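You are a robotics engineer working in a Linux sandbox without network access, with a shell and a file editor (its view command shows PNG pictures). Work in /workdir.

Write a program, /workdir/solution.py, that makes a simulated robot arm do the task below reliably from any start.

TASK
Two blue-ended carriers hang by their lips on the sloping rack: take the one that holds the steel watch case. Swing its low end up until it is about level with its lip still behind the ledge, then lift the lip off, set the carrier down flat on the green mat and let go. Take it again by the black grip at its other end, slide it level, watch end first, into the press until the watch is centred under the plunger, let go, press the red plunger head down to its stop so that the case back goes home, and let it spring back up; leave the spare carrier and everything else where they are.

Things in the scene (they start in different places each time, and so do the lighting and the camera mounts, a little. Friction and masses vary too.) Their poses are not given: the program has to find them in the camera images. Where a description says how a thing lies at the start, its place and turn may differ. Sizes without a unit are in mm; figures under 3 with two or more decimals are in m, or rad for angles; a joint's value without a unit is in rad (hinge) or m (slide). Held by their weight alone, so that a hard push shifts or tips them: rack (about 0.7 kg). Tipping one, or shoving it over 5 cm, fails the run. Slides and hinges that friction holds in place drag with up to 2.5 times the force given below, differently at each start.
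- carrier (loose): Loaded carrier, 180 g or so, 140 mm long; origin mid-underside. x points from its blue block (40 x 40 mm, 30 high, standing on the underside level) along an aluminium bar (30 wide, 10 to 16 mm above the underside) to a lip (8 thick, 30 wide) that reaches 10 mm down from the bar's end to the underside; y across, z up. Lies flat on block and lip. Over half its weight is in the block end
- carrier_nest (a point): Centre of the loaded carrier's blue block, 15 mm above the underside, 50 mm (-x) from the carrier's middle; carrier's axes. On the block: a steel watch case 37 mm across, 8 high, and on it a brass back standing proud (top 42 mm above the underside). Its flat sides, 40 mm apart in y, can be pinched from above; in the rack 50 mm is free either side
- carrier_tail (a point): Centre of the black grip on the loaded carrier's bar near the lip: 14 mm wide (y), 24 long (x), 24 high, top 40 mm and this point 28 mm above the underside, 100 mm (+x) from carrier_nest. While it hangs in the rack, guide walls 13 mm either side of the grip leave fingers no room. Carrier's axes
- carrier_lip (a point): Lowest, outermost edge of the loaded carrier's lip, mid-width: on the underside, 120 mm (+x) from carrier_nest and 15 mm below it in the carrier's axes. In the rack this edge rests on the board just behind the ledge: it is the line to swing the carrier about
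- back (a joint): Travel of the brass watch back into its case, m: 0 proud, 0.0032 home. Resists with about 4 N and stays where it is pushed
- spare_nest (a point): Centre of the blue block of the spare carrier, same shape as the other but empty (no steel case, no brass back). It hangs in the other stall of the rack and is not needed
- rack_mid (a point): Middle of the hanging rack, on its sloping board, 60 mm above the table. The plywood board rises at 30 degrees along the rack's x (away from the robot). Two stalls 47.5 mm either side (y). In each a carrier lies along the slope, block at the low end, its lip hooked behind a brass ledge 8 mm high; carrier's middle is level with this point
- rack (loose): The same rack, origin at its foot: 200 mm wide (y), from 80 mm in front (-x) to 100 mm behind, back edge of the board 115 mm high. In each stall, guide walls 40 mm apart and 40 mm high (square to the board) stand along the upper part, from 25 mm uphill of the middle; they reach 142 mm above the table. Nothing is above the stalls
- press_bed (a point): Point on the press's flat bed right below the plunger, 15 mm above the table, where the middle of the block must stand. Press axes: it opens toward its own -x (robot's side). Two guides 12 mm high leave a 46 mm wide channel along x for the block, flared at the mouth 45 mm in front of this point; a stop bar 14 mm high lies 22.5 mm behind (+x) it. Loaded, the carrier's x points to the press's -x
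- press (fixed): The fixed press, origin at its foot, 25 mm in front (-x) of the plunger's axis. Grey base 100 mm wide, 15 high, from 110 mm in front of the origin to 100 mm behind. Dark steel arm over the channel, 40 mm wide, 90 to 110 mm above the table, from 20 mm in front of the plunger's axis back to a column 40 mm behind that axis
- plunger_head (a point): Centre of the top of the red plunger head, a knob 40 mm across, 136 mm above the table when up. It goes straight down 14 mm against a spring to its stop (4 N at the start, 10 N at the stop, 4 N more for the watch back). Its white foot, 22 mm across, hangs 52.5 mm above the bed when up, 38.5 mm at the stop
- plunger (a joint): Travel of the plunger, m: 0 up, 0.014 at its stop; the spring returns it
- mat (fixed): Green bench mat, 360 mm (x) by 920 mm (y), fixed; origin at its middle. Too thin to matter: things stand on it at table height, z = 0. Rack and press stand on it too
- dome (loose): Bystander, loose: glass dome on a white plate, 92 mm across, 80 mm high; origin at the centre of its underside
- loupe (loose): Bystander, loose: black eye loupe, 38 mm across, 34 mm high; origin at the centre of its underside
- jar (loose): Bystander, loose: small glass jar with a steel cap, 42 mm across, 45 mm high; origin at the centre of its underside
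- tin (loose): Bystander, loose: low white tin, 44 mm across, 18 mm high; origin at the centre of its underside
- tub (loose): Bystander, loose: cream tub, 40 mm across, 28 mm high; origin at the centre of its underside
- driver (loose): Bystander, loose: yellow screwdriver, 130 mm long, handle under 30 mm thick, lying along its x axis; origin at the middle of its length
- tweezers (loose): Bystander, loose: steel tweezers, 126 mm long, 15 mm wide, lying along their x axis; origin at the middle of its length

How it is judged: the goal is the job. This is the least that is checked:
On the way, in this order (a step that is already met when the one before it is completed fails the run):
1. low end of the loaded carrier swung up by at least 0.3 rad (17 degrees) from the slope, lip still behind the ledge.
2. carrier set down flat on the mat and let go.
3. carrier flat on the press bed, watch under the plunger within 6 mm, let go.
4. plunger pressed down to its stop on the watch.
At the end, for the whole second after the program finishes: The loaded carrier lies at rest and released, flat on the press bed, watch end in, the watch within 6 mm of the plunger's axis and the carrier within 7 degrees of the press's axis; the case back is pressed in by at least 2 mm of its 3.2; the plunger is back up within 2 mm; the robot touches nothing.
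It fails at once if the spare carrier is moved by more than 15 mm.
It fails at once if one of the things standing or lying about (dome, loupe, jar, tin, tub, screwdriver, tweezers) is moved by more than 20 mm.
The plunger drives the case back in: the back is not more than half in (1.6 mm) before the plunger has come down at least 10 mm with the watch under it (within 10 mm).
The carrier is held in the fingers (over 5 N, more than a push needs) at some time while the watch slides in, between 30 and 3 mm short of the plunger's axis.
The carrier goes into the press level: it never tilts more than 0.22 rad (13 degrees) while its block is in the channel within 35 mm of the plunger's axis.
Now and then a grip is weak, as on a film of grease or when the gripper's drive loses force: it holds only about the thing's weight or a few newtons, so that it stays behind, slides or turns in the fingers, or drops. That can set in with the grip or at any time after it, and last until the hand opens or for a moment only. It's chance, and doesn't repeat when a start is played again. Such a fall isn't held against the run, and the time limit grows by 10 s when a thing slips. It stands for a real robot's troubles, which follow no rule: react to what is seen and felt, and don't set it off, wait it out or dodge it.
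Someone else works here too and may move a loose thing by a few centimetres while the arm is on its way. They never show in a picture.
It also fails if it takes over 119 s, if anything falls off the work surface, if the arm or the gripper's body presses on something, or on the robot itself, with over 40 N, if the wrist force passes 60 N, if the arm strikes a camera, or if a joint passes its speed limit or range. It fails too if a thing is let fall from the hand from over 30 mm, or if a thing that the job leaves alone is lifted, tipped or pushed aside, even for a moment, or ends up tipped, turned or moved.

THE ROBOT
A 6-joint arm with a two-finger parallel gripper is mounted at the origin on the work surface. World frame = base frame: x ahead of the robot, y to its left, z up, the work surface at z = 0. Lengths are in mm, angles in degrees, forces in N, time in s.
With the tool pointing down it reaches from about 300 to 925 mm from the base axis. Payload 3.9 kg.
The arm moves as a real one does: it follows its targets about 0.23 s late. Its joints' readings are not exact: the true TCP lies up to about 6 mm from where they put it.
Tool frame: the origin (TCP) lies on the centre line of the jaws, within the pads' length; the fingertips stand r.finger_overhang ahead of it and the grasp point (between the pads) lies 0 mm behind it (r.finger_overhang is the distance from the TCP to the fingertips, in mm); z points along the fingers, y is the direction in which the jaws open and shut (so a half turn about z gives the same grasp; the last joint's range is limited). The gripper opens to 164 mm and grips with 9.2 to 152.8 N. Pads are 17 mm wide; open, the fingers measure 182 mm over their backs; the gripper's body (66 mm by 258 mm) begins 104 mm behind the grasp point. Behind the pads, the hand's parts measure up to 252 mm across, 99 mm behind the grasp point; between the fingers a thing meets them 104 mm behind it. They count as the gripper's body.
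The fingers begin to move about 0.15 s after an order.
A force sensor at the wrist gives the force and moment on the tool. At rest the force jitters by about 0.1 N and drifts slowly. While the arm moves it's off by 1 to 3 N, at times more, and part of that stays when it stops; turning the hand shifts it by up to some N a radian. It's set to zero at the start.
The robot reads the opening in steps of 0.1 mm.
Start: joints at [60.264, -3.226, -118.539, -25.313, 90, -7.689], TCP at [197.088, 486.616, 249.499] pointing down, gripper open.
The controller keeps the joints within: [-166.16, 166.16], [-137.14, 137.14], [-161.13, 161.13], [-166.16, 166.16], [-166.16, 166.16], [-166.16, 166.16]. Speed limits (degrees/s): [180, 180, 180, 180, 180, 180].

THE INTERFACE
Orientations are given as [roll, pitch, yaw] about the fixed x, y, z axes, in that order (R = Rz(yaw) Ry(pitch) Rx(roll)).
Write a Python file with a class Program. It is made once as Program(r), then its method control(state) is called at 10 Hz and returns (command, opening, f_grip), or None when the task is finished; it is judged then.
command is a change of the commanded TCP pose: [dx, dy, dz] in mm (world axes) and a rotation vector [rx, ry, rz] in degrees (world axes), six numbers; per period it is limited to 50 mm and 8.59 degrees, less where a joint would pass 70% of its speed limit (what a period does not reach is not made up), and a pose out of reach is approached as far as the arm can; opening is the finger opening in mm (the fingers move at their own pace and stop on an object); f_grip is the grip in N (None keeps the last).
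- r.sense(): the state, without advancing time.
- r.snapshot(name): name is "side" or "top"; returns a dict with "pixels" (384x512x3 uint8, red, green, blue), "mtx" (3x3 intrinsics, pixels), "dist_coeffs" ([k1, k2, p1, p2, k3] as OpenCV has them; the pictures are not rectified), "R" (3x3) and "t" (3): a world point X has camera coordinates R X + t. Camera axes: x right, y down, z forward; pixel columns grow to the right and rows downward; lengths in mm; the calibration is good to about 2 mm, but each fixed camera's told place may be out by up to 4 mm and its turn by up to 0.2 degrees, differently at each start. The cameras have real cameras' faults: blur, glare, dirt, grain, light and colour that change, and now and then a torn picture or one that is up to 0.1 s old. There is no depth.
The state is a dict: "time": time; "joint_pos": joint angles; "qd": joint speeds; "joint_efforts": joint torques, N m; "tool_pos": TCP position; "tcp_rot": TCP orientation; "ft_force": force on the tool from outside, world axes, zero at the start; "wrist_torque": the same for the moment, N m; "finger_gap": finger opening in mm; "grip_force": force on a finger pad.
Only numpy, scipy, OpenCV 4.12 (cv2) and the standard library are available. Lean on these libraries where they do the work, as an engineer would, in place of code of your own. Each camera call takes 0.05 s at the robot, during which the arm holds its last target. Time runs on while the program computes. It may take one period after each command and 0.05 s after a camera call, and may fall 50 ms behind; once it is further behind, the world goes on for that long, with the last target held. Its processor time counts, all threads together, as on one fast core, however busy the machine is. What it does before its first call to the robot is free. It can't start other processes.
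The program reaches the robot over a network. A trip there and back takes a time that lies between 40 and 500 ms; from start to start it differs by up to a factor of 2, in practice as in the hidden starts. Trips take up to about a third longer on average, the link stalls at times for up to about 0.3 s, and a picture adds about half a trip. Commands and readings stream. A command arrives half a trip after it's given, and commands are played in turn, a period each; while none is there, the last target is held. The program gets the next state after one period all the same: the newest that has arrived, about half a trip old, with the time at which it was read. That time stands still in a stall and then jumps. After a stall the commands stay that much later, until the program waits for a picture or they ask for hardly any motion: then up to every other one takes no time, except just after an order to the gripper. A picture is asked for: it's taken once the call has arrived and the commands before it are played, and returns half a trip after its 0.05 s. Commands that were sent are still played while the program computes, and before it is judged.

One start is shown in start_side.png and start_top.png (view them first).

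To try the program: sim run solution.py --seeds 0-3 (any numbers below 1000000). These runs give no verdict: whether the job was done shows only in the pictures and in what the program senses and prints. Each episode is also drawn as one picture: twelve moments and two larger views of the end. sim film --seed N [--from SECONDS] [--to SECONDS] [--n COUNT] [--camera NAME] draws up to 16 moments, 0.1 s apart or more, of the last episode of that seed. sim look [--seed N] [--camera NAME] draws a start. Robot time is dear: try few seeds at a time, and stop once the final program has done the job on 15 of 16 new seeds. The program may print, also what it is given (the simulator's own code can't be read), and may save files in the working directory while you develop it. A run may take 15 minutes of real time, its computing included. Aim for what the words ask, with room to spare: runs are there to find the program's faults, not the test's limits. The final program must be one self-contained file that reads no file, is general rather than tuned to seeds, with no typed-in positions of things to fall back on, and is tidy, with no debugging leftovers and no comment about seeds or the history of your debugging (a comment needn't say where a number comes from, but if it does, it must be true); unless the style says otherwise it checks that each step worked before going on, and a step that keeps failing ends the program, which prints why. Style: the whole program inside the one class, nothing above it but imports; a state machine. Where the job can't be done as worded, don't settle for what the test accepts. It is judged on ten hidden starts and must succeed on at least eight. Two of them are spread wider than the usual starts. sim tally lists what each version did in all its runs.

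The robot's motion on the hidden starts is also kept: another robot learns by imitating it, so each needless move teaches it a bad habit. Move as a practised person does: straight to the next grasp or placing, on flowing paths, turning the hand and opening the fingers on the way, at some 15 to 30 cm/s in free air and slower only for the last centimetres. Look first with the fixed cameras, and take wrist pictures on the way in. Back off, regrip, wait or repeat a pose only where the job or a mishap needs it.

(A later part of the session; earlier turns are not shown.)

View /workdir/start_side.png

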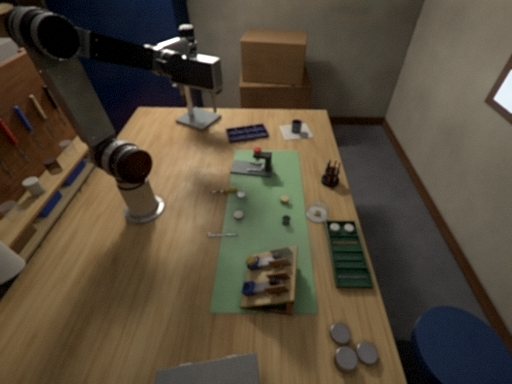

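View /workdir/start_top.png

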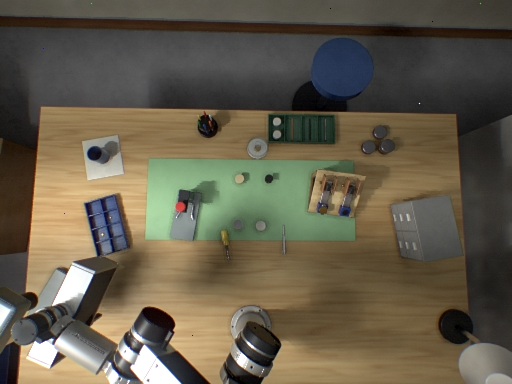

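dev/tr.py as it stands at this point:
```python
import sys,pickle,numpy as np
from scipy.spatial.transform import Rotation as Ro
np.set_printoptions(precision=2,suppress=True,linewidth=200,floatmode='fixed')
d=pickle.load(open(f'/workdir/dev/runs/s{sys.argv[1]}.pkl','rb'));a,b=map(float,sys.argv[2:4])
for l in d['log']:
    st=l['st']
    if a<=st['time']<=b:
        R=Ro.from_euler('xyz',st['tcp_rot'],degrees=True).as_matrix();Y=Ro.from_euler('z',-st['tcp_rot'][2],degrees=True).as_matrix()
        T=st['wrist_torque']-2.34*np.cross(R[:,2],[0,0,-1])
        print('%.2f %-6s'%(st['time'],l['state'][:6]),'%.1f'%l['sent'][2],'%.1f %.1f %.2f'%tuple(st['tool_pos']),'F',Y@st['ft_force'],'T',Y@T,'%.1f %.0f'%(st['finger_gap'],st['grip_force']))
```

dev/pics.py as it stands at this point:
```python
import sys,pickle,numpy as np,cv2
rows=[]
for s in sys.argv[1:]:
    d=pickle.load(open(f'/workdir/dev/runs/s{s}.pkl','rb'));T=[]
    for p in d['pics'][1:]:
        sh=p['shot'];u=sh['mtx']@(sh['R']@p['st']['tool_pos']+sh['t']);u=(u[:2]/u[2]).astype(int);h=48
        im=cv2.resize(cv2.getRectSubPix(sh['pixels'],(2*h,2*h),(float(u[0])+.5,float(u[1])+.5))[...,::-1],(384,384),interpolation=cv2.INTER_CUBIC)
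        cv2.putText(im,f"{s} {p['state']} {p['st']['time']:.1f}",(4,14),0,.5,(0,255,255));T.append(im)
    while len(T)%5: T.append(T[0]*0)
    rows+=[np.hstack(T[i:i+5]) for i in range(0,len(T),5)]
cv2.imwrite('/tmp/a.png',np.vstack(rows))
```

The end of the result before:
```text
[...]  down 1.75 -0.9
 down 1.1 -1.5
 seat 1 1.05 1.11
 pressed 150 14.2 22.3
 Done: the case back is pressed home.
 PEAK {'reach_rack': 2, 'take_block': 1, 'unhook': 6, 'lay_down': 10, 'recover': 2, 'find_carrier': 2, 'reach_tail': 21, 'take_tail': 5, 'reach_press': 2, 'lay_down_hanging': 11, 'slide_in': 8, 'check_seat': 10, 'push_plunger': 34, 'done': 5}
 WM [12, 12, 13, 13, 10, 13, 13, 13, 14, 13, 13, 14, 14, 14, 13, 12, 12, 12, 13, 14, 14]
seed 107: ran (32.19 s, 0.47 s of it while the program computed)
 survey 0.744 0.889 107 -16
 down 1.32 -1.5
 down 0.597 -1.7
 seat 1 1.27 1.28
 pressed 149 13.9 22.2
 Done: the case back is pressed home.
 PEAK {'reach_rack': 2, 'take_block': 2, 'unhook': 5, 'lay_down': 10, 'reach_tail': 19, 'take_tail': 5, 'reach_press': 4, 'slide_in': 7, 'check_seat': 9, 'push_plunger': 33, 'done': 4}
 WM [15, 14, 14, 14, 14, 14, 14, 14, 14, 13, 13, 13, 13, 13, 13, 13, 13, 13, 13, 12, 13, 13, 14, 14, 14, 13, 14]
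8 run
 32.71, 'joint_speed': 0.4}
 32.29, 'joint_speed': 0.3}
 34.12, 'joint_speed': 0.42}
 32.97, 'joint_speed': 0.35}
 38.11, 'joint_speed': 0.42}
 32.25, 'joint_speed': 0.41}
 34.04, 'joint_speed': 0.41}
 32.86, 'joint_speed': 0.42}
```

```bash
cd /workdir; python3 dev/tr.py 100 14.6 19 | cut -c1-115 | awk 'NR%2'; echo; python3 dev/tr.py 104 14.8 21.5 | cut -c1-115 | awk 'NR%2'; echo; python3 dev/tr.py 106 5.8 9.6 | cut -c1-115; echo; python3 dev/tr.py 106 27.6 29.5 | cut -c1-115| awk 'NR%2'; grep -A45 "^seed 106" /tmp/o.txt | cut -c1-130; python3 dev/pics.py 106
```

```bash
cd /workdir; wc -l solution.py; sed -n 1,640p solution.py | cut -c1-140 | head -420
```

View /tmp/a.png

```text
14.60 take_t 34.5 472.3 -213.8 52.21 F [-0.65 -0.26  0.20] T [ 0.02 -0.01 -0.00] 50.0 0
14.82 take_t 34.5 472.0 -213.6 40.68 F [-1.22 -1.01  0.51] T [ 0.01  0.00 -0.01] 50.0 0
15.03 take_t 34.5 472.0 -213.6 36.10 F [-0.72 -0.85 -0.16] T [ 0.02 -0.01 -0.01] 49.0 0
15.21 take_t 34.5 472.0 -213.6 35.29 F [-0.56 -0.59 -0.02] T [ 0.02 -0.02  0.00] 26.6 0
15.43 take_t 37.7 472.1 -213.7 35.19 F [-0.88 -1.30  2.22] T [-0.11  0.03  0.02] 13.6 60
15.59 recove 45.0 472.1 -213.7 35.09 F [-0.58 -0.59  0.56] T [ 0.05 -0.01  0.02] 13.9 6
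15.78 recove 47.7 472.1 -213.7 35.03 F [-0.54 -0.48  0.63] T [ 0.08 -0.03  0.01] 13.9 5
16.02 recove 47.7 471.2 -213.1 36.49 F [-0.73 -0.02 -0.58] T [ 0.15 -0.01 -0.03] 13.9 5
16.23 recove 47.7 471.5 -213.3 42.90 F [-0.62 -0.82  0.20] T [-0.05 -0.01  0.02] 13.9 5
16.43 recove 47.7 471.9 -213.5 47.00 F [-0.90 -0.46  0.32] T [-0.03 -0.01  0.01] 13.9 5
16.61 put_ba 47.2 471.9 -213.6 47.90 F [-1.14 -0.53  0.14] T [-0.05  0.00  0.02] 13.9 5
16.83 put_ba 43.0 471.9 -213.6 48.11 F [-1.10 -0.48 -0.10] T [-0.05 -0.00  0.01] 13.9 5
16.98 put_ba 37.9 472.0 -213.6 48.17 F [-1.08 -0.51  0.01] T [-0.04 -0.00  0.01] 13.9 5
17.21 put_ba 35.7 472.0 -213.6 48.15 F [-1.27 -0.79  0.68] T [-0.10  0.02  0.03] 13.8 10
17.43 put_ba 35.7 474.2 -215.0 47.26 F [-0.59 -3.87 17.83] T [-0.95 -0.05  0.02] 13.8 10
17.61 reach_ 42.3 474.8 -215.5 43.63 F [-0.35 -3.60 16.55] T [-0.79 -0.21  0.03] 13.9 10
17.82 reach_ 58.9 474.8 -215.5 40.32 F [-0.20 -2.85 16.71] T [-0.69 -0.23  0.04] 13.9 10
18.03 reach_ 65.5 472.6 -214.1 37.21 F [-1.07 -0.67  0.69] T [ 0.01 -0.01 -0.00] 33.8 0
18.19 reach_ 65.5 471.7 -213.5 38.79 F [-1.03 -0.45 -0.42] T [ 0.04 -0.01  0.01] 35.9 0
18.43 take_t 64.5 471.7 -213.5 52.66 F [ 0.30 -0.69  0.00] T [ 0.02 -0.02 -0.01] 49.1 0

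14.82 take_t 34.5 523.1 -69.2 47.35 F [-0.37 -0.57 -0.17] T [ 0.01 -0.03  0.01] 50.0 0
14.97 take_t 34.5 522.8 -69.3 40.00 F [-0.07 -0.61 -0.55] T [ 0.02 -0.03  0.01] 50.0 0
15.22 take_t 34.5 522.8 -69.3 35.76 F [-0.11 -0.32  0.13] T [ 0.01 -0.02  0.01] 43.9 0
15.40 take_t 34.5 522.9 -69.3 35.27 F [-0.04 -0.14  0.23] T [ 0.07 -0.04  0.01] 18.0 0
15.60 take_t 37.7 523.0 -69.3 35.22 F [-0.34 -1.14  2.89] T [-0.19  0.03  0.03] 13.6 60
15.79 recove 45.0 523.0 -69.3 35.17 F [ 0.18 -0.47  2.51] T [ 0.01 -0.09  0.00] 13.8 25
15.96 recove 47.7 523.0 -69.3 35.13 F [ 0.12 -0.48  2.62] T [ 0.09 -0.09  0.01] 13.8 25
16.19 recove 47.7 522.3 -69.1 35.36 F [ 0.10 -0.41 -1.00] T [ 0.08 -0.04 -0.03] 13.8 25
16.42 recove 47.7 521.8 -69.0 41.07 F [-0.34 -1.16 -0.86] T [ 0.01 -0.00  0.03] 13.8 25
16.62 recove 47.7 522.5 -69.1 46.37 F [ 0.29 -0.57 -1.75] T [ 0.02 -0.17  0.01] 13.6 60
16.82 put_ba 47.2 522.7 -69.2 47.78 F [ 0.02 -0.33 -2.07] T [ 0.03 -0.17 -0.01] 13.6 60
17.02 put_ba 43.0 522.8 -69.2 48.08 F [ 0.15 -0.23 -2.10] T [ 0.03 -0.17  0.01] 13.6 60
17.22 put_ba 37.9 522.7 -69.2 48.13 F [-0.20 -0.56 -1.56] T [-0.05 -0.04  0.02] 13.9 9
17.37 put_ba 35.7 522.8 -69.2 48.19 F [ 0.12 -0.37 -1.63] T [ 0.01 -0.10  0.00] 13.9 10
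17.60 put_ba 34.7 523.8 -69.5 46.90 F [ 0.22 -0.53 -0.25] T [-0.02 -0.06  0.03] 13.9 10
17.82 put_ba 34.2 523.3 -69.4 41.20 F [ 0.18 -0.88 -1.30] T [ 0.06 -0.08 -0.02] 13.9 10
17.97 put_ba 33.8 523.0 -69.3 38.36 F [ 0.03 -0.63 -0.47] T [ 0.05 -0.09 -0.00] 13.9 10
18.16 put_ba 33.4 523.0 -69.3 36.41 F [ 0.01 -0.99  0.78] T [-0.01 -0.04  0.01] 13.9 10
18.40 put_ba 33.0 523.0 -69.3 35.19 F [-0.19 -0.22  0.87] T [ 0.13 -0.04  0.01] 13.9 10
18.59 put_ba 32.6 522.9 -69.3 34.67 F [0.03 0.01 0.86] T [ 0.18 -0.06 -0.01] 13.9 10
18.82 put_ba 32.2 522.9 -69.3 34.16 F [-0.08 -0.07  0.94] T [ 0.20 -0.05 -0.01] 13.9 10
19.02 put_ba 31.8 522.8 -69.2 33.72 F [-0.13 -0.01  0.84] T [ 0.22 -0.03 -0.01] 13.9 10
19.18 put_ba 31.4 522.8 -69.3 33.40 F [-0.26  0.02  0.91] T [ 0.23 -0.03 -0.01] 13.9 10
19.42 put_ba 31.0 522.8 -69.2 32.90 F [-0.15 -0.07  0.77] T [ 0.23 -0.04 -0.02] 13.9 10
19.61 put_ba 30.6 522.8 -69.3 32.53 F [-0.16  0.03  0.76] T [ 0.23 -0.04 -0.03] 13.9 10
19.81 put_ba 30.2 522.8 -69.2 32.13 F [0.17 0.06 0.82] T [ 0.22 -0.04 -0.01] 13.9 10
20.00 put_ba 29.8 522.8 -69.3 31.80 F [0.07 0.09 0.73] T [ 0.24 -0.05 -0.02] 13.9 10
20.18 put_ba 29.4 522.8 -69.2 31.39 F [0.08 0.13 0.75] T [ 0.24 -0.03 -0.02] 13.9 10
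20.42 put_ba 29.0 522.8 -69.3 30.96 F [-0.14  0.23  0.83] T [ 0.22 -0.03 -0.02] 13.9 10
20.62 recove 28.6 522.8 -69.3 30.54 F [0.01 0.09 0.90] T [ 0.20 -0.04 -0.02] 13.9 10
20.82 recove 28.4 522.8 -69.3 30.12 F [-0.14  0.10  0.84] T [ 0.21 -0.03 -0.03] 13.9 10
20.97 recove 28.4 522.8 -69.3 29.85 F [0.03 0.17 1.03] T [ 0.20 -0.03 -0.01] 13.9 10
21.21 recove 28.4 522.7 -69.3 29.31 F [-0.15 -1.17  1.18] T [-0.19  0.02  0.02] 15.6 1
21.40 recove 28.4 523.0 -69.4 29.29 F [-0.39 -1.72  5.42] T [-0.25  0.05  0.03] 34.4 3

5.81 take_b 59.8 532.2 286.2 60.52 F [ 0.25 -0.10  0.51] T [-0.01  0.03  0.00] 53.8 0
5.89 take_b 59.8 532.2 286.3 60.36 F [-0.11  0.38  0.66] T [0.14 0.11 0.10] 41.5 0
5.99 unhook 60.4 532.3 286.3 60.38 F [-2.43 -1.27  2.62] T [-0.19  0.40 -0.10] 40.2 22
6.09 unhook 62.2 532.2 286.4 60.35 F [-0.59  1.81  0.64] T [0.29 0.17 0.37] 39.8 21
6.21 unhook 65.9 532.3 286.4 60.34 F [-1.12 -0.06  2.27] T [0.03 0.15 0.23] 39.8 22
6.31 unhook 70.8 532.3 286.4 60.33 F [-1.18 -0.14  2.47] T [0.02 0.13 0.22] 39.8 22
6.37 unhook 76.3 532.3 286.4 60.33 F [-0.97 -0.15  2.40] T [-0.00  0.10  0.22] 39.8 22
6.51 unhook 81.9 532.4 286.4 60.30 F [-0.59  1.70  2.22] T [ 0.49 -0.02  0.51] 39.8 22
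6.60 unhook 87.5 532.3 286.1 60.26 F [ 1.82  1.96 -0.07] T [ 0.44 -0.29  0.50] 39.8 22
6.70 unhook 93.1 531.8 286.0 60.98 F [ 0.77  1.26 -1.34] T [0.37 0.02 0.44] 39.8 22
6.81 unhook 98.7 531.1 286.2 63.27 F [-0.12  1.82 -1.03] T [0.34 0.37 0.38] 39.8 22
6.91 unhook 104.3 530.5 286.3 66.75 F [-1.14  1.16 -1.28] T [0.31 0.41 0.36] 39.8 22
6.97 unhook 109.9 530.2 286.4 69.30 F [-0.22  1.25 -1.55] T [0.31 0.39 0.32] 39.8 22
7.07 unhook 115.0 529.7 286.5 74.17 F [-0.48  0.90 -1.50] T [0.31 0.34 0.29] 39.8 22
7.16 unhook 119.2 529.2 286.6 78.92 F [-0.88  0.49 -1.63] T [0.31 0.33 0.27] 39.8 22
7.30 unhook 122.7 528.6 286.6 86.51 F [-0.56  1.46 -1.31] T [0.35 0.30 0.26] 39.8 22
7.40 unhook 126.5 528.4 286.6 92.01 F [ 0.31  1.56 -0.90] T [0.36 0.27 0.25] 39.8 22
7.50 unhook 131.7 528.5 286.6 97.56 F [ 0.77  2.13 -0.81] T [0.39 0.25 0.24] 39.8 22
7.61 unhook 137.9 528.7 286.6 103.56 F [-0.69  1.45 -0.68] T [0.43 0.22 0.25] 39.8 22
7.70 unhook 144.6 529.0 286.5 108.57 F [ 0.50  1.92 -0.65] T [0.44 0.12 0.22] 39.8 22
7.79 unhook 150.9 529.4 286.3 113.33 F [ 1.62  0.91 -1.55] T [ 0.45 -0.04  0.23] 39.8 22
7.85 unhook 157.0 529.6 286.2 116.13 F [ 0.70  1.48 -1.14] T [ 0.47 -0.12  0.21] 39.8 22
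8.00 lay_do 162.8 529.6 286.0 122.16 F [ 0.87  1.48 -2.03] T [ 0.48 -0.14  0.22] 39.8 22
8.09 lay_do 167.7 529.5 286.0 126.23 F [ 1.02  1.55 -2.11] T [ 0.51 -0.12  0.21] 39.8 22
8.21 lay_do 171.0 529.0 286.0 132.72 F [ 1.85  1.54 -2.07] T [ 0.51 -0.28  0.20] 39.8 22
8.29 lay_do 172.4 527.8 285.9 138.00 F [ 2.50  2.43 -1.95] T [ 0.71 -0.27  0.19] 39.8 22
8.39 lay_do 171.7 524.6 286.0 144.93 F [ 1.74  0.70 -1.54] T [ 0.29 -0.25  0.12] 39.7 22
8.49 recove 169.5 518.8 286.2 151.71 F [ 0.77 -0.29  0.23] T [-0.04 -0.05  0.02] 36.2 13
8.60 recove 166.5 510.3 285.0 158.01 F [-0.08 -0.61 -0.63] T [ 0.06  0.01 -0.00] 8.4 0
8.71 recove 164.5 502.3 280.5 163.69 F [0.15 2.21 0.16] T [0.14 0.07 0.00] 0.8 0
8.80 recove 163.6 498.1 271.3 167.64 F [-0.23  1.13  0.28] T [0.12 0.07 0.01] 0.5 0
8.89 recove 163.6 496.5 256.9 170.49 F [-0.20  1.00 -0.06] T [0.10 0.05 0.00] 0.5 0
8.99 recove 163.6 496.8 236.8 171.82 F [-0.38  1.38  0.46] T [ 0.03 -0.00  0.01] 0.5 0
9.09 recove 163.6 497.8 214.8 171.09 F [ 1.45 -1.36 -0.06] T [-0.07 -0.04  0.01] 0.5 0
9.18 recove 163.6 499.2 198.0 169.75 F [ 2.01 -1.57  0.83] T [-0.12 -0.09  0.01] 0.5 0
9.25 recove 163.6 500.1 185.5 168.21 F [ 0.95 -1.14  0.52] T [-0.13 -0.11  0.00] 0.5 0
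9.37 recove 163.6 501.1 172.4 166.03 F [ 1.35 -1.40  0.06] T [-0.12 -0.09  0.01] 0.5 0
9.51 recove 163.6 501.8 165.3 164.67 F [ 1.31 -0.54 -0.39] T [-0.05 -0.07  0.01] 0.5 0

27.61 take_t 78.5 520.0 -210.4 49.50 F [ 0.82  0.50 -1.29] T [ 0.02 -0.15  0.01] 13.6 60
27.75 reach_ 83.2 520.2 -210.5 57.04 F [ 0.67  0.56 -1.16] T [ 0.02 -0.16  0.01] 13.6 60
27.93 reach_ 98.9 520.4 -210.6 66.46 F [ 1.58  0.27 -1.39] T [ 0.03 -0.18  0.01] 13.6 60
28.21 recove 120.3 520.3 -210.8 76.53 F [-0.08  0.03 -1.43] T [ 0.03 -0.10 -0.00] 13.6 60
28.40 recove 127.0 519.4 -212.1 81.60 F [ 1.31  0.36 -2.07] T [ 0.04 -0.09  0.02] 13.6 60
28.59 recove 127.0 513.2 -222.9 92.42 F [ 0.18  0.18 -2.35] T [ 0.07 -0.05  0.01] 13.6 60
28.77 recove 127.0 502.0 -243.0 109.69 F [ 0.33  0.81 -1.84] T [ 0.01 -0.22 -0.01] 13.6 60
29.01 recove 127.0 492.2 -259.7 124.10 F [ 1.51  0.68 -0.91] T [ 0.02 -0.25 -0.00] 13.6 60
29.18 lay_do 128.7 490.0 -262.6 126.53 F [ 0.53  0.60 -1.35] T [ 0.03 -0.16 -0.00] 13.6 60
29.40 lay_do 144.4 489.6 -263.3 127.18 F [ 0.60  0.30 -1.45] T [ 0.04 -0.15 -0.00] 13.6 60
seed 106: ran (53.08 s, 0.78 s of it while the program computed)
  peaks (forces smoothed over 0.04 s; joint_speed as a share of its limit): {'wrist_N': 34.04, 'joint_speed': 0.41}
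  printed:
    TAG 18.431
        survey 0.578 0.888 -17.2 45.9
    0.0 reach_rack [199.1 484.8 247.9  67.4  -0.2]
        hand [-0.9 -3.1] [-0.9 -3.1] 0.11 [-0.1  0.6  0.7  0.1 -0. ]
        rack 0.716 [580.7 329.    0.   -1.4  -0. ] [580.7 329.    0.   -1.4  -0. ]
    3.2 take_block [490.6 280.6  99.4  -1.4 -30. ]
        spot 3.28 [ 530.  -110.     0.  -101.4   -0. ] -101
    6.0 unhook [531.1 282.7  60.4  -1.4 -29.7]
    8.0 lay_down [500.2 280.8 162.8  -2.    0. ]
    8.5 s, lay_down: the carrier has slipped in the fingers
    8.5 recover [498.4 186.1 169.5 -25.7   0. ]
    9.8 find_carrier [500.8 155.7 164.  -32.4   0. ]
        rack 0.684 [580.7 329.    0.   -1.4  -0. ] [580.7 329.    0.   -1.4  -0. ]
        watch 0.178 0.983
        watch 0.18 0.97
        watch 0.193 0.974
        found [537.3 271.2  35.8   3.  -29.9]
    11.5 reach_rack [470.6 -92.5 199.3 -11.4  -0.2]
        hand [ 1.6 -1.7] [ 0.6 -4.8] 0.0968 [ 0.2  0.   0.6 -0.  -0. ]
        rack 0.68 [580.7 329.    0.   -1.4  -0. ] [580.7 329.    0.   -1.4  -0. ]
    14.5 take_block [492.9 270.7  99.3  -1.4 -30. ]
        spot 3.24 [ 530.  -110.     0.  -101.4   -0. ] -101
    17.1 unhook [530.8 271.4  60.4  -1.4 -29.7]
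    19.1 lay_down [499.9 269.4 162.5  -2.1   0. ]
        down 2.09 -0.9
    22.7 reach_tail [ 528.4 -117.8   24.7 -101.4    0. ]
        hand [-1.1  1.6] [-0.5 -3.1] 0.035 [ 0.2  0.6  0.5  0.  -0.1]
        watch 0.0301 0.668
        carrier [ 526.4 -114.3    0.   -93.9   -0. ] [ 530.  -110.     0.  -101.4   -0. ]
    24.2 take_tail [ 510.  -207.    65.1 -100.8    0. ]
    27.8 reach_press [ 518.5 -216.1   83.2  -94.6    0. ]
    28.1 s, reach_press: the grip has weakened
    28.1 recover [ 500.2 -247.5  110.4 -107.1    0. ]
        spot 1.11 [ 510.  -210.     0.  -144.8   -0. ] -145
    29.2 lay_down_hanging [ 488.8 -267.   128.7 -114.8    0. ]
        down 1.75 -0.9
    34.4 reach_tail [ 428.3 -267.6   35.4 -144.8    0. ]
        hand [-1.2 -0.7] [-1.7 -3.8] 0.0322 [ 0.1  0.4  0.3  0.  -0.1]
        watch 0.199 0.665
        carrier [ 510.2 -210.1    0.  -145.5   -0. ] [ 510.  -210.     0.  -144.8   -0. ]
    35.3 take_tail [ 427.2 -268.2   64.5 -144.8    0. ]
    39.0 reach_press [ 428.4 -268.5   84.7 -144.9    0. ]
        hand [-3.6  1.4] [-5.2 -2.3] 0.037 [ 0.1  0.3  0.5 -0.  -0.1]
--
seed 106 drawn, picture: /workdir/pics/film_41_106.png
seed 107 drawn, picture: /workdir/pics/film_41_107.png
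8 run
```

```text
1063 solution.py
import cv2
import numpy as np
from scipy.ndimage import maximum_filter1d
from scipy.spatial.transform import Rotation


class Program:
    """Takes the loaded carrier off the rack, regrasps it on the mat, loads the press and works it.

    A state machine: each state is a generator that yields once a control period and returns the name
    of the next state. InterruptedError reports a mishap and leads to "recover"; RuntimeError ends the run.

    Things are found by comparing renderings of their models with the top camera's pictures. The hand is
    found the same way before each delicate move, which cancels the camera's and the arm's errors.
    A hand pose is [x, y, z, yaw, pitch] of a frame at the TCP with z pointing away from the fingertips.
    The carrier's frame has its origin under the middle of the block and x toward the lip.
    Units: mm, degrees, N, s.
    """

    PERIOD = 0.1
    SMOOTHING = np.array([1, 2, 3, 2, 1]) / 9      # blends the legs of a path into one flowing move
    FAST, NEAR, TURN_RATE = 260.0, 90.0, 75.0
    MAX_TRIES = 5

    SLOPE, STALL, BED, KNOB, STROKE = 30.0, 47.5, 15.0, 136.0, 13.7
    LIP, TAIL = 120.0, 100.0
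    BLOCK_WIDTH, TAIL_WIDTH = 40.0, 14.0
    BLOCK_GRASP = (8.0, 0.0, 24.0)                 # TCP in the carrier's frame, close to its centre of mass
    TAIL_GRASP = (TAIL, 0.0, 34.5)
    FIRM_GRIP, SLIDING_GRIP, BLOCK_GRIP, LIGHT_GRIP = 60.0, 32.0, 22.0, 10.0
    MOMENT = 0.14                                  # N m, of the carrier held level by the black grip
    PRELOAD, SPRING, PUSH = 3.7, 0.43, 22.0        # plunger: N, N/mm, and more than spring and watch back resist
    CLUTTER = 48.0                                 # the bystanders on the mat are lower than this

    BODY = [(x, y, z) for x in (-33, 33) for y in range(-129, 130, 43) for z in (99, 135, 170, 205)]
    SHOULDER, SIDESTEP, LINKS, TOOL = 273.5, 70.2, (423.0, 355.6, 222.6), 294.3
    ELBOW_RANGE, WRIST_RANGE = 152.0, 161.0
    HAND_MOMENT = 0.25                             # kg m, of the hand about the force sensor
    STIFFNESS = 21.0                               # N/mm, vertical, at 540 mm reach; falls with reach squared

    MAT, PLY, WALL, GREY = (130, 175, 130), (175, 140, 90), (115, 75, 45), (105, 105, 110)
    BLUE, BRASS, STEEL, BLACK, RED = (35, 55, 135), (150, 110, 45), (125, 125, 128), (35, 35, 38), (200, 45, 45)

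    CELL = 5.0
    GRID = np.stack(np.meshgrid(np.arange(250, 850, CELL), np.arange(-650, 650, CELL), [0.0],
                                indexing="ij"), -1)[:, :, 0]
    SHIFT = np.array([[2.0, 0, 0, 0, 0, 0], [0, 2.0, 0, 0, 0, 0]])
    PLANAR = np.vstack([SHIFT, [0, 0, 0, 0, 0, 1.5]])

    def __init__(self, r):
        cv2.setNumThreads(1)
        self.r = r
        self.rack_models = {side: self.model(self.rack_parts(side)) for side in (-1, 1)}
        self.press_model = self.model(self.press_parts())
        self.seated_models = [self.model(self.press_parts() + self.carrier_parts(self.frame(-short, 0, self.BED, 180)))
                              for short in (0, 12, 26)]
        self.carrier_model = self.model(self.carrier_parts())
        self.hand_model = self.model(self.hand_parts())
        self.now = self.sent = self.trail = self.free = self.spot = None
        self.held = None            # width of what the fingers should be holding
        self.unladen = None         # wrist moment without the carrier, while its weight is being watched
        self.firm = None            # pad force that the grip should keep, while that is being watched
        self.rested = False         # whether the carrier has lain on the mat
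        self.opening, self.grip = 76.0, self.BLOCK_GRIP
        self.bias = np.zeros(2)     # where the top camera sees the hand, less where the arm says it is
        self.askew = np.eye(4)      # how the carrier hangs, relative to the middle of its stall
        self.recent = []
        self.machine = self.run()

    def control(self, state):
        self.now = state
        if not self.recent or state["time"] > self.recent[-1]["time"] + 0.04:
            self.recent = self.recent[-5:] + [state]
        if self.sent is None:
            self.start = self.reading()
            self.rest_at(self.start)
        try:
            target = next(self.machine)
        except StopIteration:
            return None
        turn = self.frame(*target)[:3, :3] @ self.frame(*self.sent)[:3, :3].T
        command = np.r_[target[:3] - self.sent[:3], Rotation.from_matrix(turn).as_rotvec(degrees=True)]
        self.sent = target
        return command, self.opening, self.grip

    def run(self):
        self.state, tries = "survey", {}
        while self.state != "done":
            tries[self.state] = tries.get(self.state, 0) + 1
            try:
                if tries[self.state] > self.MAX_TRIES:
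                    raise RuntimeError("it keeps failing")
                self.state = yield from getattr(self, self.state)()
            except InterruptedError as mishap:
                print(f"{self.now['time']:.1f} s, {self.state}: {mishap}")
                self.state, self.interrupted = "recover", self.state
            except RuntimeError as reason:
                print(f"Giving up in {self.state}: {reason}")
                return
        print("Done: the case back is pressed home.")

    # ------------------------------------------------------------------ states

    def survey(self):
        """Find the rack, the loaded stall, the press and the free parts of the mat."""
        self.first = view = self.look("top")
        centres, yaws = [(570, y) for y in range(-440, 441, 220)], range(-35, 36, 10)
        rack_score, rack = self.search(self.rack_models[1], view, centres, yaws, (200, 120))
        press_score, press = self.search(self.press_model, view, centres, yaws, (200, 120))
        self.press = self.fit(self.press_model, press, view, self.PLANAR)["pose"]
        rack = self.fit(self.rack_models[1], rack, view, self.PLANAR)["pose"]
        brass = {side: self.brassiness(view, rack @ self.stall(side)) for side in (-1, 1)}
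        self.note("survey", rack_score, press_score, brass[1], brass[-1])
        if min(rack_score, press_score) < 0.3 or abs(brass[1] - brass[-1]) < 6:
            print("The rack, its watch or the press is not clear in the picture.")
            yield from self.hold(5)
            return "survey"
        self.side = max(brass, key=brass.get)
        self.rack = rack if self.side == 1 else self.fit(self.rack_models[-1], rack, view, self.PLANAR)["pose"]
        self.map_table(view)
        return "reach_rack"

    def reach_rack(self):
        """Fly to just above the block, then see where the hand is and whether the rack has been moved."""
        self.carrier = self.hanging()
        yaw = self.choose_block_grasp()
        self.opening = 76.0
        yield from self.fly(self.hand_for(self.carrier @ self.frame(-15, 0, 55), yaw), self.NEAR)
        view = yield from self.stop_and_look()
        moved = self.track_rack(view)
        self.map_table(view)
        return "reach_rack" if moved else "take_block"

    def take_block(self):
        yield from self.descend()
        yield from self.close_on(self.BLOCK_WIDTH, self.BLOCK_GRIP, self.choose_spot)
        return "unhook"

    def unhook(self):
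        """Swing the block up about the lip until level, lift the lip off the ledge and draw it out."""
        lip = self.carrier @ self.frame(self.LIP)
        swing = [lip @ self.frame(1.5 * part, 0, 1.5 * part, pitch=self.SLOPE * part) @ self.frame(-self.LIP)
                 for part in np.linspace(0, 1, 7)]
        yield from self.follow([self.hand_for(pose) for pose in swing], 55)
        for back, up, speed in (0, 3, 15), (0, 24, 70), (40, 48, 130):
            yield from self.move(self.hand_for(swing[-1] @ self.frame(-back, 0, up)), speed)
        return "lay_down"

    def lay_down(self):
        """Carry the carrier to the free spot, set it down and let go."""
        yield from self.fly(self.hand_for(self.spot @ self.frame(z=15), self.spot_yaw), 120)
        yield from self.set_down(self.spot)
        return "reach_tail"

    def reach_tail(self):
        """Move over the black grip and see that the carrier lies where it should."""
        yaw = self.choose_tail_grasp()
        above = self.hand_for(self.carrier @ self.frame(z=31), yaw)
        yield from self.move(np.r_[self.goal[:2], max(self.goal[2], above[2]), self.goal[3:]], 150)
        self.opening = 50.0
        yield from self.fly(above, self.NEAR)
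        view = yield from self.stop_and_look()
        if not self.in_channel(self.carrier):
            seen = self.see_carrier(view, self.carrier, self.PLANAR, expected=True)
            self.note("carrier", seen, self.carrier)
            if seen is None or self.apart(seen, self.carrier) > 16:
                raise InterruptedError("the carrier is not lying where it was")
            if abs(self.unwrap(self.yaw_of(seen) - self.yaw_of(self.carrier), 0)) > 5:
                self.carrier = seen
            self.carrier = self.nudge(self.carrier, np.r_[seen[:3, 3] - self.carrier[:3, 3], 0, 0, 0])
        return "take_tail"

    def take_tail(self):
        """Grip, and lift far enough to feel that the watch end comes along."""
        yield from self.descend()
        unladen = yield from self.close_on(self.TAIL_WIDTH, self.FIRM_GRIP)
        if self.in_channel(self.carrier):
            return "slide_in"
        start = self.goal
        yield from self.follow([start + [0, 0, 8, 0, 0], start + [0, 0, 40, 0, 0]], np.array([80, 55]))
        while self.recent[-4]["tool_pos"][2] < start[2] + 2 and self.goal[2] < start[2] + 60:
            yield self.step(self.goal + [0, 0, 2, 0, 0])
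        self.unladen = unladen
        yield from self.hold(1)
        if not self.rested:
            self.choose_spot()
            return "lay_down"
        return "reach_press"

    def reach_press(self):
        """Bring the watch end before the mouth of the channel and see how the carrier lies in the hand."""
        yield from self.fly(self.hand_for(self.loaded(82, 30), self.press_yaw), 150)
        yield from self.move(self.hand_for(self.loaded(66, 17)), self.NEAR)
        view = yield from self.stop_and_look()
        yield from self.hold(1)
        expected = self.frame(*self.goal) @ np.linalg.inv(self.grasp)
        seen = self.see_carrier(view, expected, self.SHIFT, expected=True)
        self.note("held", seen, expected)
        if seen is None or self.apart(seen, expected) > 10:
            raise InterruptedError("the carrier has shifted in the fingers")
        self.grasp = np.linalg.inv(seen) @ self.frame(*self.goal)
        self.cover(view, seen)
        press = self.fit(self.press_model, self.press, view, self.SHIFT)["pose"]
        self.note("press", press, self.press)
        if self.apart(press, self.press) > 4:       # one of the pictures was torn: go by the one that shows both
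            self.press = press
        return "slide_in"

    def slide_in(self):
        """Slide the carrier level along the channel, just clear of the bed, and let go."""
        self.unladen, self.firm, self.grip = None, None, self.SLIDING_GRIP
        short = self.shortfall(self.frame(*self.goal) @ np.linalg.inv(self.grasp))
        for stage, speed in (60, 50), (10, 50), (0.5, 30):
            yield from self.move(self.hand_for(self.loaded(min(stage, short), 4.5)), speed)
        yield from self.set_down(self.loaded(0.5, 0))
        return "check_seat"

    def check_seat(self):
        """While the fingers open, see from the side that the watch stands under the plunger."""
        view = self.look("side")
        _, press = self.search(self.seated_models[0], view, [self.press[:2, 3]], [self.yaw_of(self.press)], (16, 16))
        errors = []
        for model in self.seated_models:
            yield self.step(self.goal + [0, 0, 12, 0, 0])
            errors.append(self.fit(model, press, view, self.SHIFT)["error"])
        self.note("seat", *(errors / errors[0]))
        if min(errors) < 0.96 * errors[0]:
            raise InterruptedError("the watch seems short of the plunger")
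        return "push_plunger"

    def push_plunger(self):
        """Push the knob down with the closed fingertips until it is felt to stand on its stop."""
        top = self.KNOB + self.r.finger_overhang

        def over(x, z):
            return np.r_[self.apply(self.press, [x, 0, z]), min(self.press_yaws(), key=lambda yaw: abs(yaw - self.goal[3])), 0]

        self.opening, self.grip = 0.0, self.LIGHT_GRIP
        if self.goal[2] > top:
            yield from self.fly(over(-20, top + 25), 150)
        else:
            yield from self.follow([over(-90, 115), over(-60, top + 20), over(-15, top + 25)], 170)
        yield from self.follow([over(0, top + 16), over(0, top + 8)], np.array([70, 35]))
        stiffness = self.STIFFNESS * (540 / np.linalg.norm(self.press[:2, 3])) ** 2
        floor, free, touch = top - 8, [], None
        for _ in range(100):
            z, force = self.now["tool_pos"][2], self.now["ft_force"][2]
            if touch is None:
                zero = np.median([f for _, f in free[-5:]] or [force])
                if z < top + 10 and force - zero > 2.5:
                    touch = z + np.clip((force - zero - self.PRELOAD) / self.SPRING, 0.2, max(0.2, free[-1][0] - z))
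                    floor = touch - self.STROKE - 0.4 - self.PUSH / stiffness
                free.append((z, force))
            elif force - zero > self.PUSH:
                break
            descent = np.clip(self.goal[2] - floor, 1 / stiffness, 1.0 if touch is None else 1.6)
            yield self.step(self.goal - [0, 0, descent, 0, 0])
        self.note("pressed", touch, touch - z, force - zero)
        home = touch is not None and touch - z > self.STROKE - 2 and force - zero > self.PUSH
        self.rest_at(self.sent)
        yield from self.follow([over(0, top + 5), over(0, top + 35)], np.array([50, 120]))
        if not home:
            raise InterruptedError("the plunger was not felt to reach its stop")
        yield from self.hold(5)
        return "done"

    def recover(self):
        """After a mishap, put down a carrier that is still in the fingers, or else go and find it."""
        width, self.held, self.unladen, self.firm = self.held, None, None, None
        self.mishap_at = self.reading()
        if width is not None:
            self.grip = self.FIRM_GRIP
        yield from self.hold(11)
        gap = self.now["finger_gap"]
        if width is None or gap < 0.7 * width or self.interrupted in ("slide_in", "right_carrier"):
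            self.opening = min(gap + 20, 164.0)
            yield from self.hold(2)
            return "find_carrier"
        self.held = gap
        if self.TAIL_WIDTH + 2 < gap < self.BLOCK_WIDTH - 2:        # it has slid down and hangs by the watch
            self.grasp = self.frame(z=22) @ self.grasp
        return "put_back" if self.interrupted == "take_tail" else "lay_down_hanging"

    def put_back(self):
        """Lower the carrier to where it was just lifted from, for a new grip."""
        yield from self.set_down(self.carrier)
        return "reach_tail"

    def lay_down_hanging(self):
        """Lower a carrier that may hang at any angle along an arc about its free end, so that it unfolds flat."""
        self.choose_spot()
        by_tail = self.grasp[0, 3] > self.LIP / 2
        free_end = self.spot @ self.frame(-20 if by_tail else self.LIP)
        flat = self.hand_for(self.spot, self.spot_yaw)
        arm = self.apply(np.linalg.inv(free_end), flat[:3])
        arc = [np.r_[self.apply(free_end @ self.frame(pitch=-angle if by_tail else angle), arm) + [0, 0, 8], flat[3:]]
               for angle in np.linspace(70, 0, 8)]
        yield from self.fly(arc[0] + [0, 0, 15, 0, 0], self.NEAR, dangling=True)
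        self.grip = self.BLOCK_GRIP
        yield from self.follow(arc, 60)
        yield from self.set_down(self.spot)
        return "reach_tail"

    def find_carrier(self):
        """Draw back, look for the carrier all over the table and go on from the way it lies."""
        bearing = np.arctan2(self.mishap_at[1], self.mishap_at[0])
        for lookout in bearing - np.copysign(0.7, bearing), bearing + np.copysign(0.7, bearing), None:
            if lookout is None or abs(lookout) > 1:
                yield from self.fly(self.start, 150)
            else:
                yield from self.fly(np.r_[480 * np.cos(lookout), 480 * np.sin(lookout), 200, np.degrees(lookout), 0], 150)
            yield from self.hold(6)
            view = self.look("top")
            carrier = self.locate_carrier(view)
            if carrier is not None:
                break
        else:
            raise RuntimeError("the carrier is not to be seen, upright or on its side")
        self.note("found", carrier)
        self.carrier = carrier
        if not self.upright(carrier):
            return "right_carrier"
        askew = np.linalg.inv(self.rack @ self.stall(self.side)) @ carrier
        if np.all(np.abs(askew[:3, 3]) < [6, 15, 6]) and abs(self.heading(askew)) < 12:
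            self.askew = self.frame(y=askew[1, 3])
            return "reach_rack"
        if self.apart(carrier, self.loaded(0, 0)) < 4:
            return "push_plunger"
        outline = self.apply(carrier, [(x, y, 0) for x in np.linspace(-20, self.LIP, 15) for y in (-15, 15)])
        fingers = self.apply(carrier, [(self.TAIL, y, 0) for y in range(-35, 36, 5)])
        on_mat = self.at(self.free, outline).all()
        self.rested |= on_mat
        if (on_mat and self.at(self.free, fingers).all()) or np.linalg.norm(carrier[:2, 3] - self.press[:2, 3]) < 75:
            return "reach_tail"
        return "pick_up"

    def pick_up(self):
        """Take a carrier that lies in an awkward place by its block, to set it down on the mat."""
        yaw = self.choose_block_grasp()
        self.opening = 62.0
        yield from self.fly(self.hand_for(self.carrier @ self.frame(z=50), yaw), self.NEAR)
        yield from self.stop_and_look()
        yield from self.descend()
        yield from self.close_on(self.BLOCK_WIDTH, self.BLOCK_GRIP)
        yield from self.move(self.goal + [0, 0, 45, 0, 0], self.NEAR)
        return "lay_down_hanging"

    def right_carrier(self):
        """Pinch a carrier that lies on its side from end to end, and roll it onto its underside."""
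        up = np.sign(self.carrier[2, 1])
        x, y, z = self.apply(self.carrier, [self.LIP / 2 - 10, 3 * up, 17])
        heading = self.heading(self.carrier)
        yaw = min(self.yaw_choices(self.frame(x, y, z, heading + 90), 25), key=lambda yaw: abs(yaw - self.goal[3]))
        way = up * np.sign(self.unwrap(yaw - heading, 0))

        def possible(lean):
            hand = np.array([x, y, z, yaw, lean])
            return self.joints(hand + [0, 0, 20, 0, 0])[0] < self.ELBOW_RANGE and self.clearance(hand, self.BODY) > 4

        first, last = (max([0] + [lean for lean in range(5, 51, 5) if possible(sign * lean)]) for sign in (-way, way))
        last = min(last, 90 - first)
        if first + last < 50:
            raise RuntimeError("there is no room to roll the carrier upright")
        left = np.radians(90 - first - last)
        self.opening = 164.0
        yield from self.fly(np.array([x, y, z + 55, yaw, -way * first]), self.NEAR)
        yield from self.stop_and_look()
        yield from self.move(np.array([x, y, z, yaw, -way * first]), 60)
        yield from self.close_on(self.LIP + 20, self.BLOCK_GRIP)
        yield from self.follow([[x, y, z + 15, yaw, -way * first], [x, y, z + 15, yaw, way * last]], 60)
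        yield from self.move(np.array([x, y, 23 * np.sin(left) + 17 * np.cos(left) + 5, yaw, way * last]), 25)
        self.firm, self.grip = None, self.LIGHT_GRIP
        yield from self.hold(6)
        self.opening, self.held = 164.0, None
        yield from self.hold(4)
        yield from self.move(self.goal + [0, 0, 60, 0, 0], self.NEAR)
        self.mishap_at = self.goal
        return "find_carrier"

    def note(self, *values):
        pass

    # ------------------------------------------------------------------ moving

    @property
    def goal(self):
        return self.trail[-1]

    def pose_of(self, state):
        return self.frame(*state["tool_pos"], *state["tcp_rot"][::-1]) @ self.frame(roll=180)

    def reading(self):
        """The hand pose that the arm reports, in the top camera's frame."""
        hand = self.flatten(self.pose_of(self.now), self.now["joint_pos"][0] - self.now["joint_pos"][5])
        hand[:2] += self.bias
        return hand

    def rest_at(self, hand):
        self.sent = hand
        self.trail = np.tile(hand, (len(self.SMOOTHING), 1))

    def step(self, hand):
        """Add one period's pose to the path and return the smoothed target, unless the grip has failed."""
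        if self.held is not None and self.now["finger_gap"] < self.held - 2:
            raise InterruptedError("the carrier has slipped in the fingers")
        if self.firm is not None and self.now["grip_force"] < 0.8 * self.firm:
            raise InterruptedError("the grip has weakened")
        if self.unladen is not None:
            sense = np.sign(self.grasp[0, 0])
            missing = self.MOMENT - sense * (self.unladen - self.wrist_moment())
            if missing > 0.6 * self.MOMENT:
                raise InterruptedError("the weight of the watch end is not felt")
            self.unladen += 0.15 * sense * missing      # the sensor drifts slowly as the hand turns
        self.trail = np.vstack([self.trail[1:], hand])
        return self.SMOOTHING @ self.trail

    def wrist_moment(self):
        """Recent moment about the jaws' axis, N m, less what the hand's own weight and acceleration cause."""
        times = np.array([state["time"] for state in self.recent])
        hands = np.array([self.pose_of(state) for state in self.recent])
```

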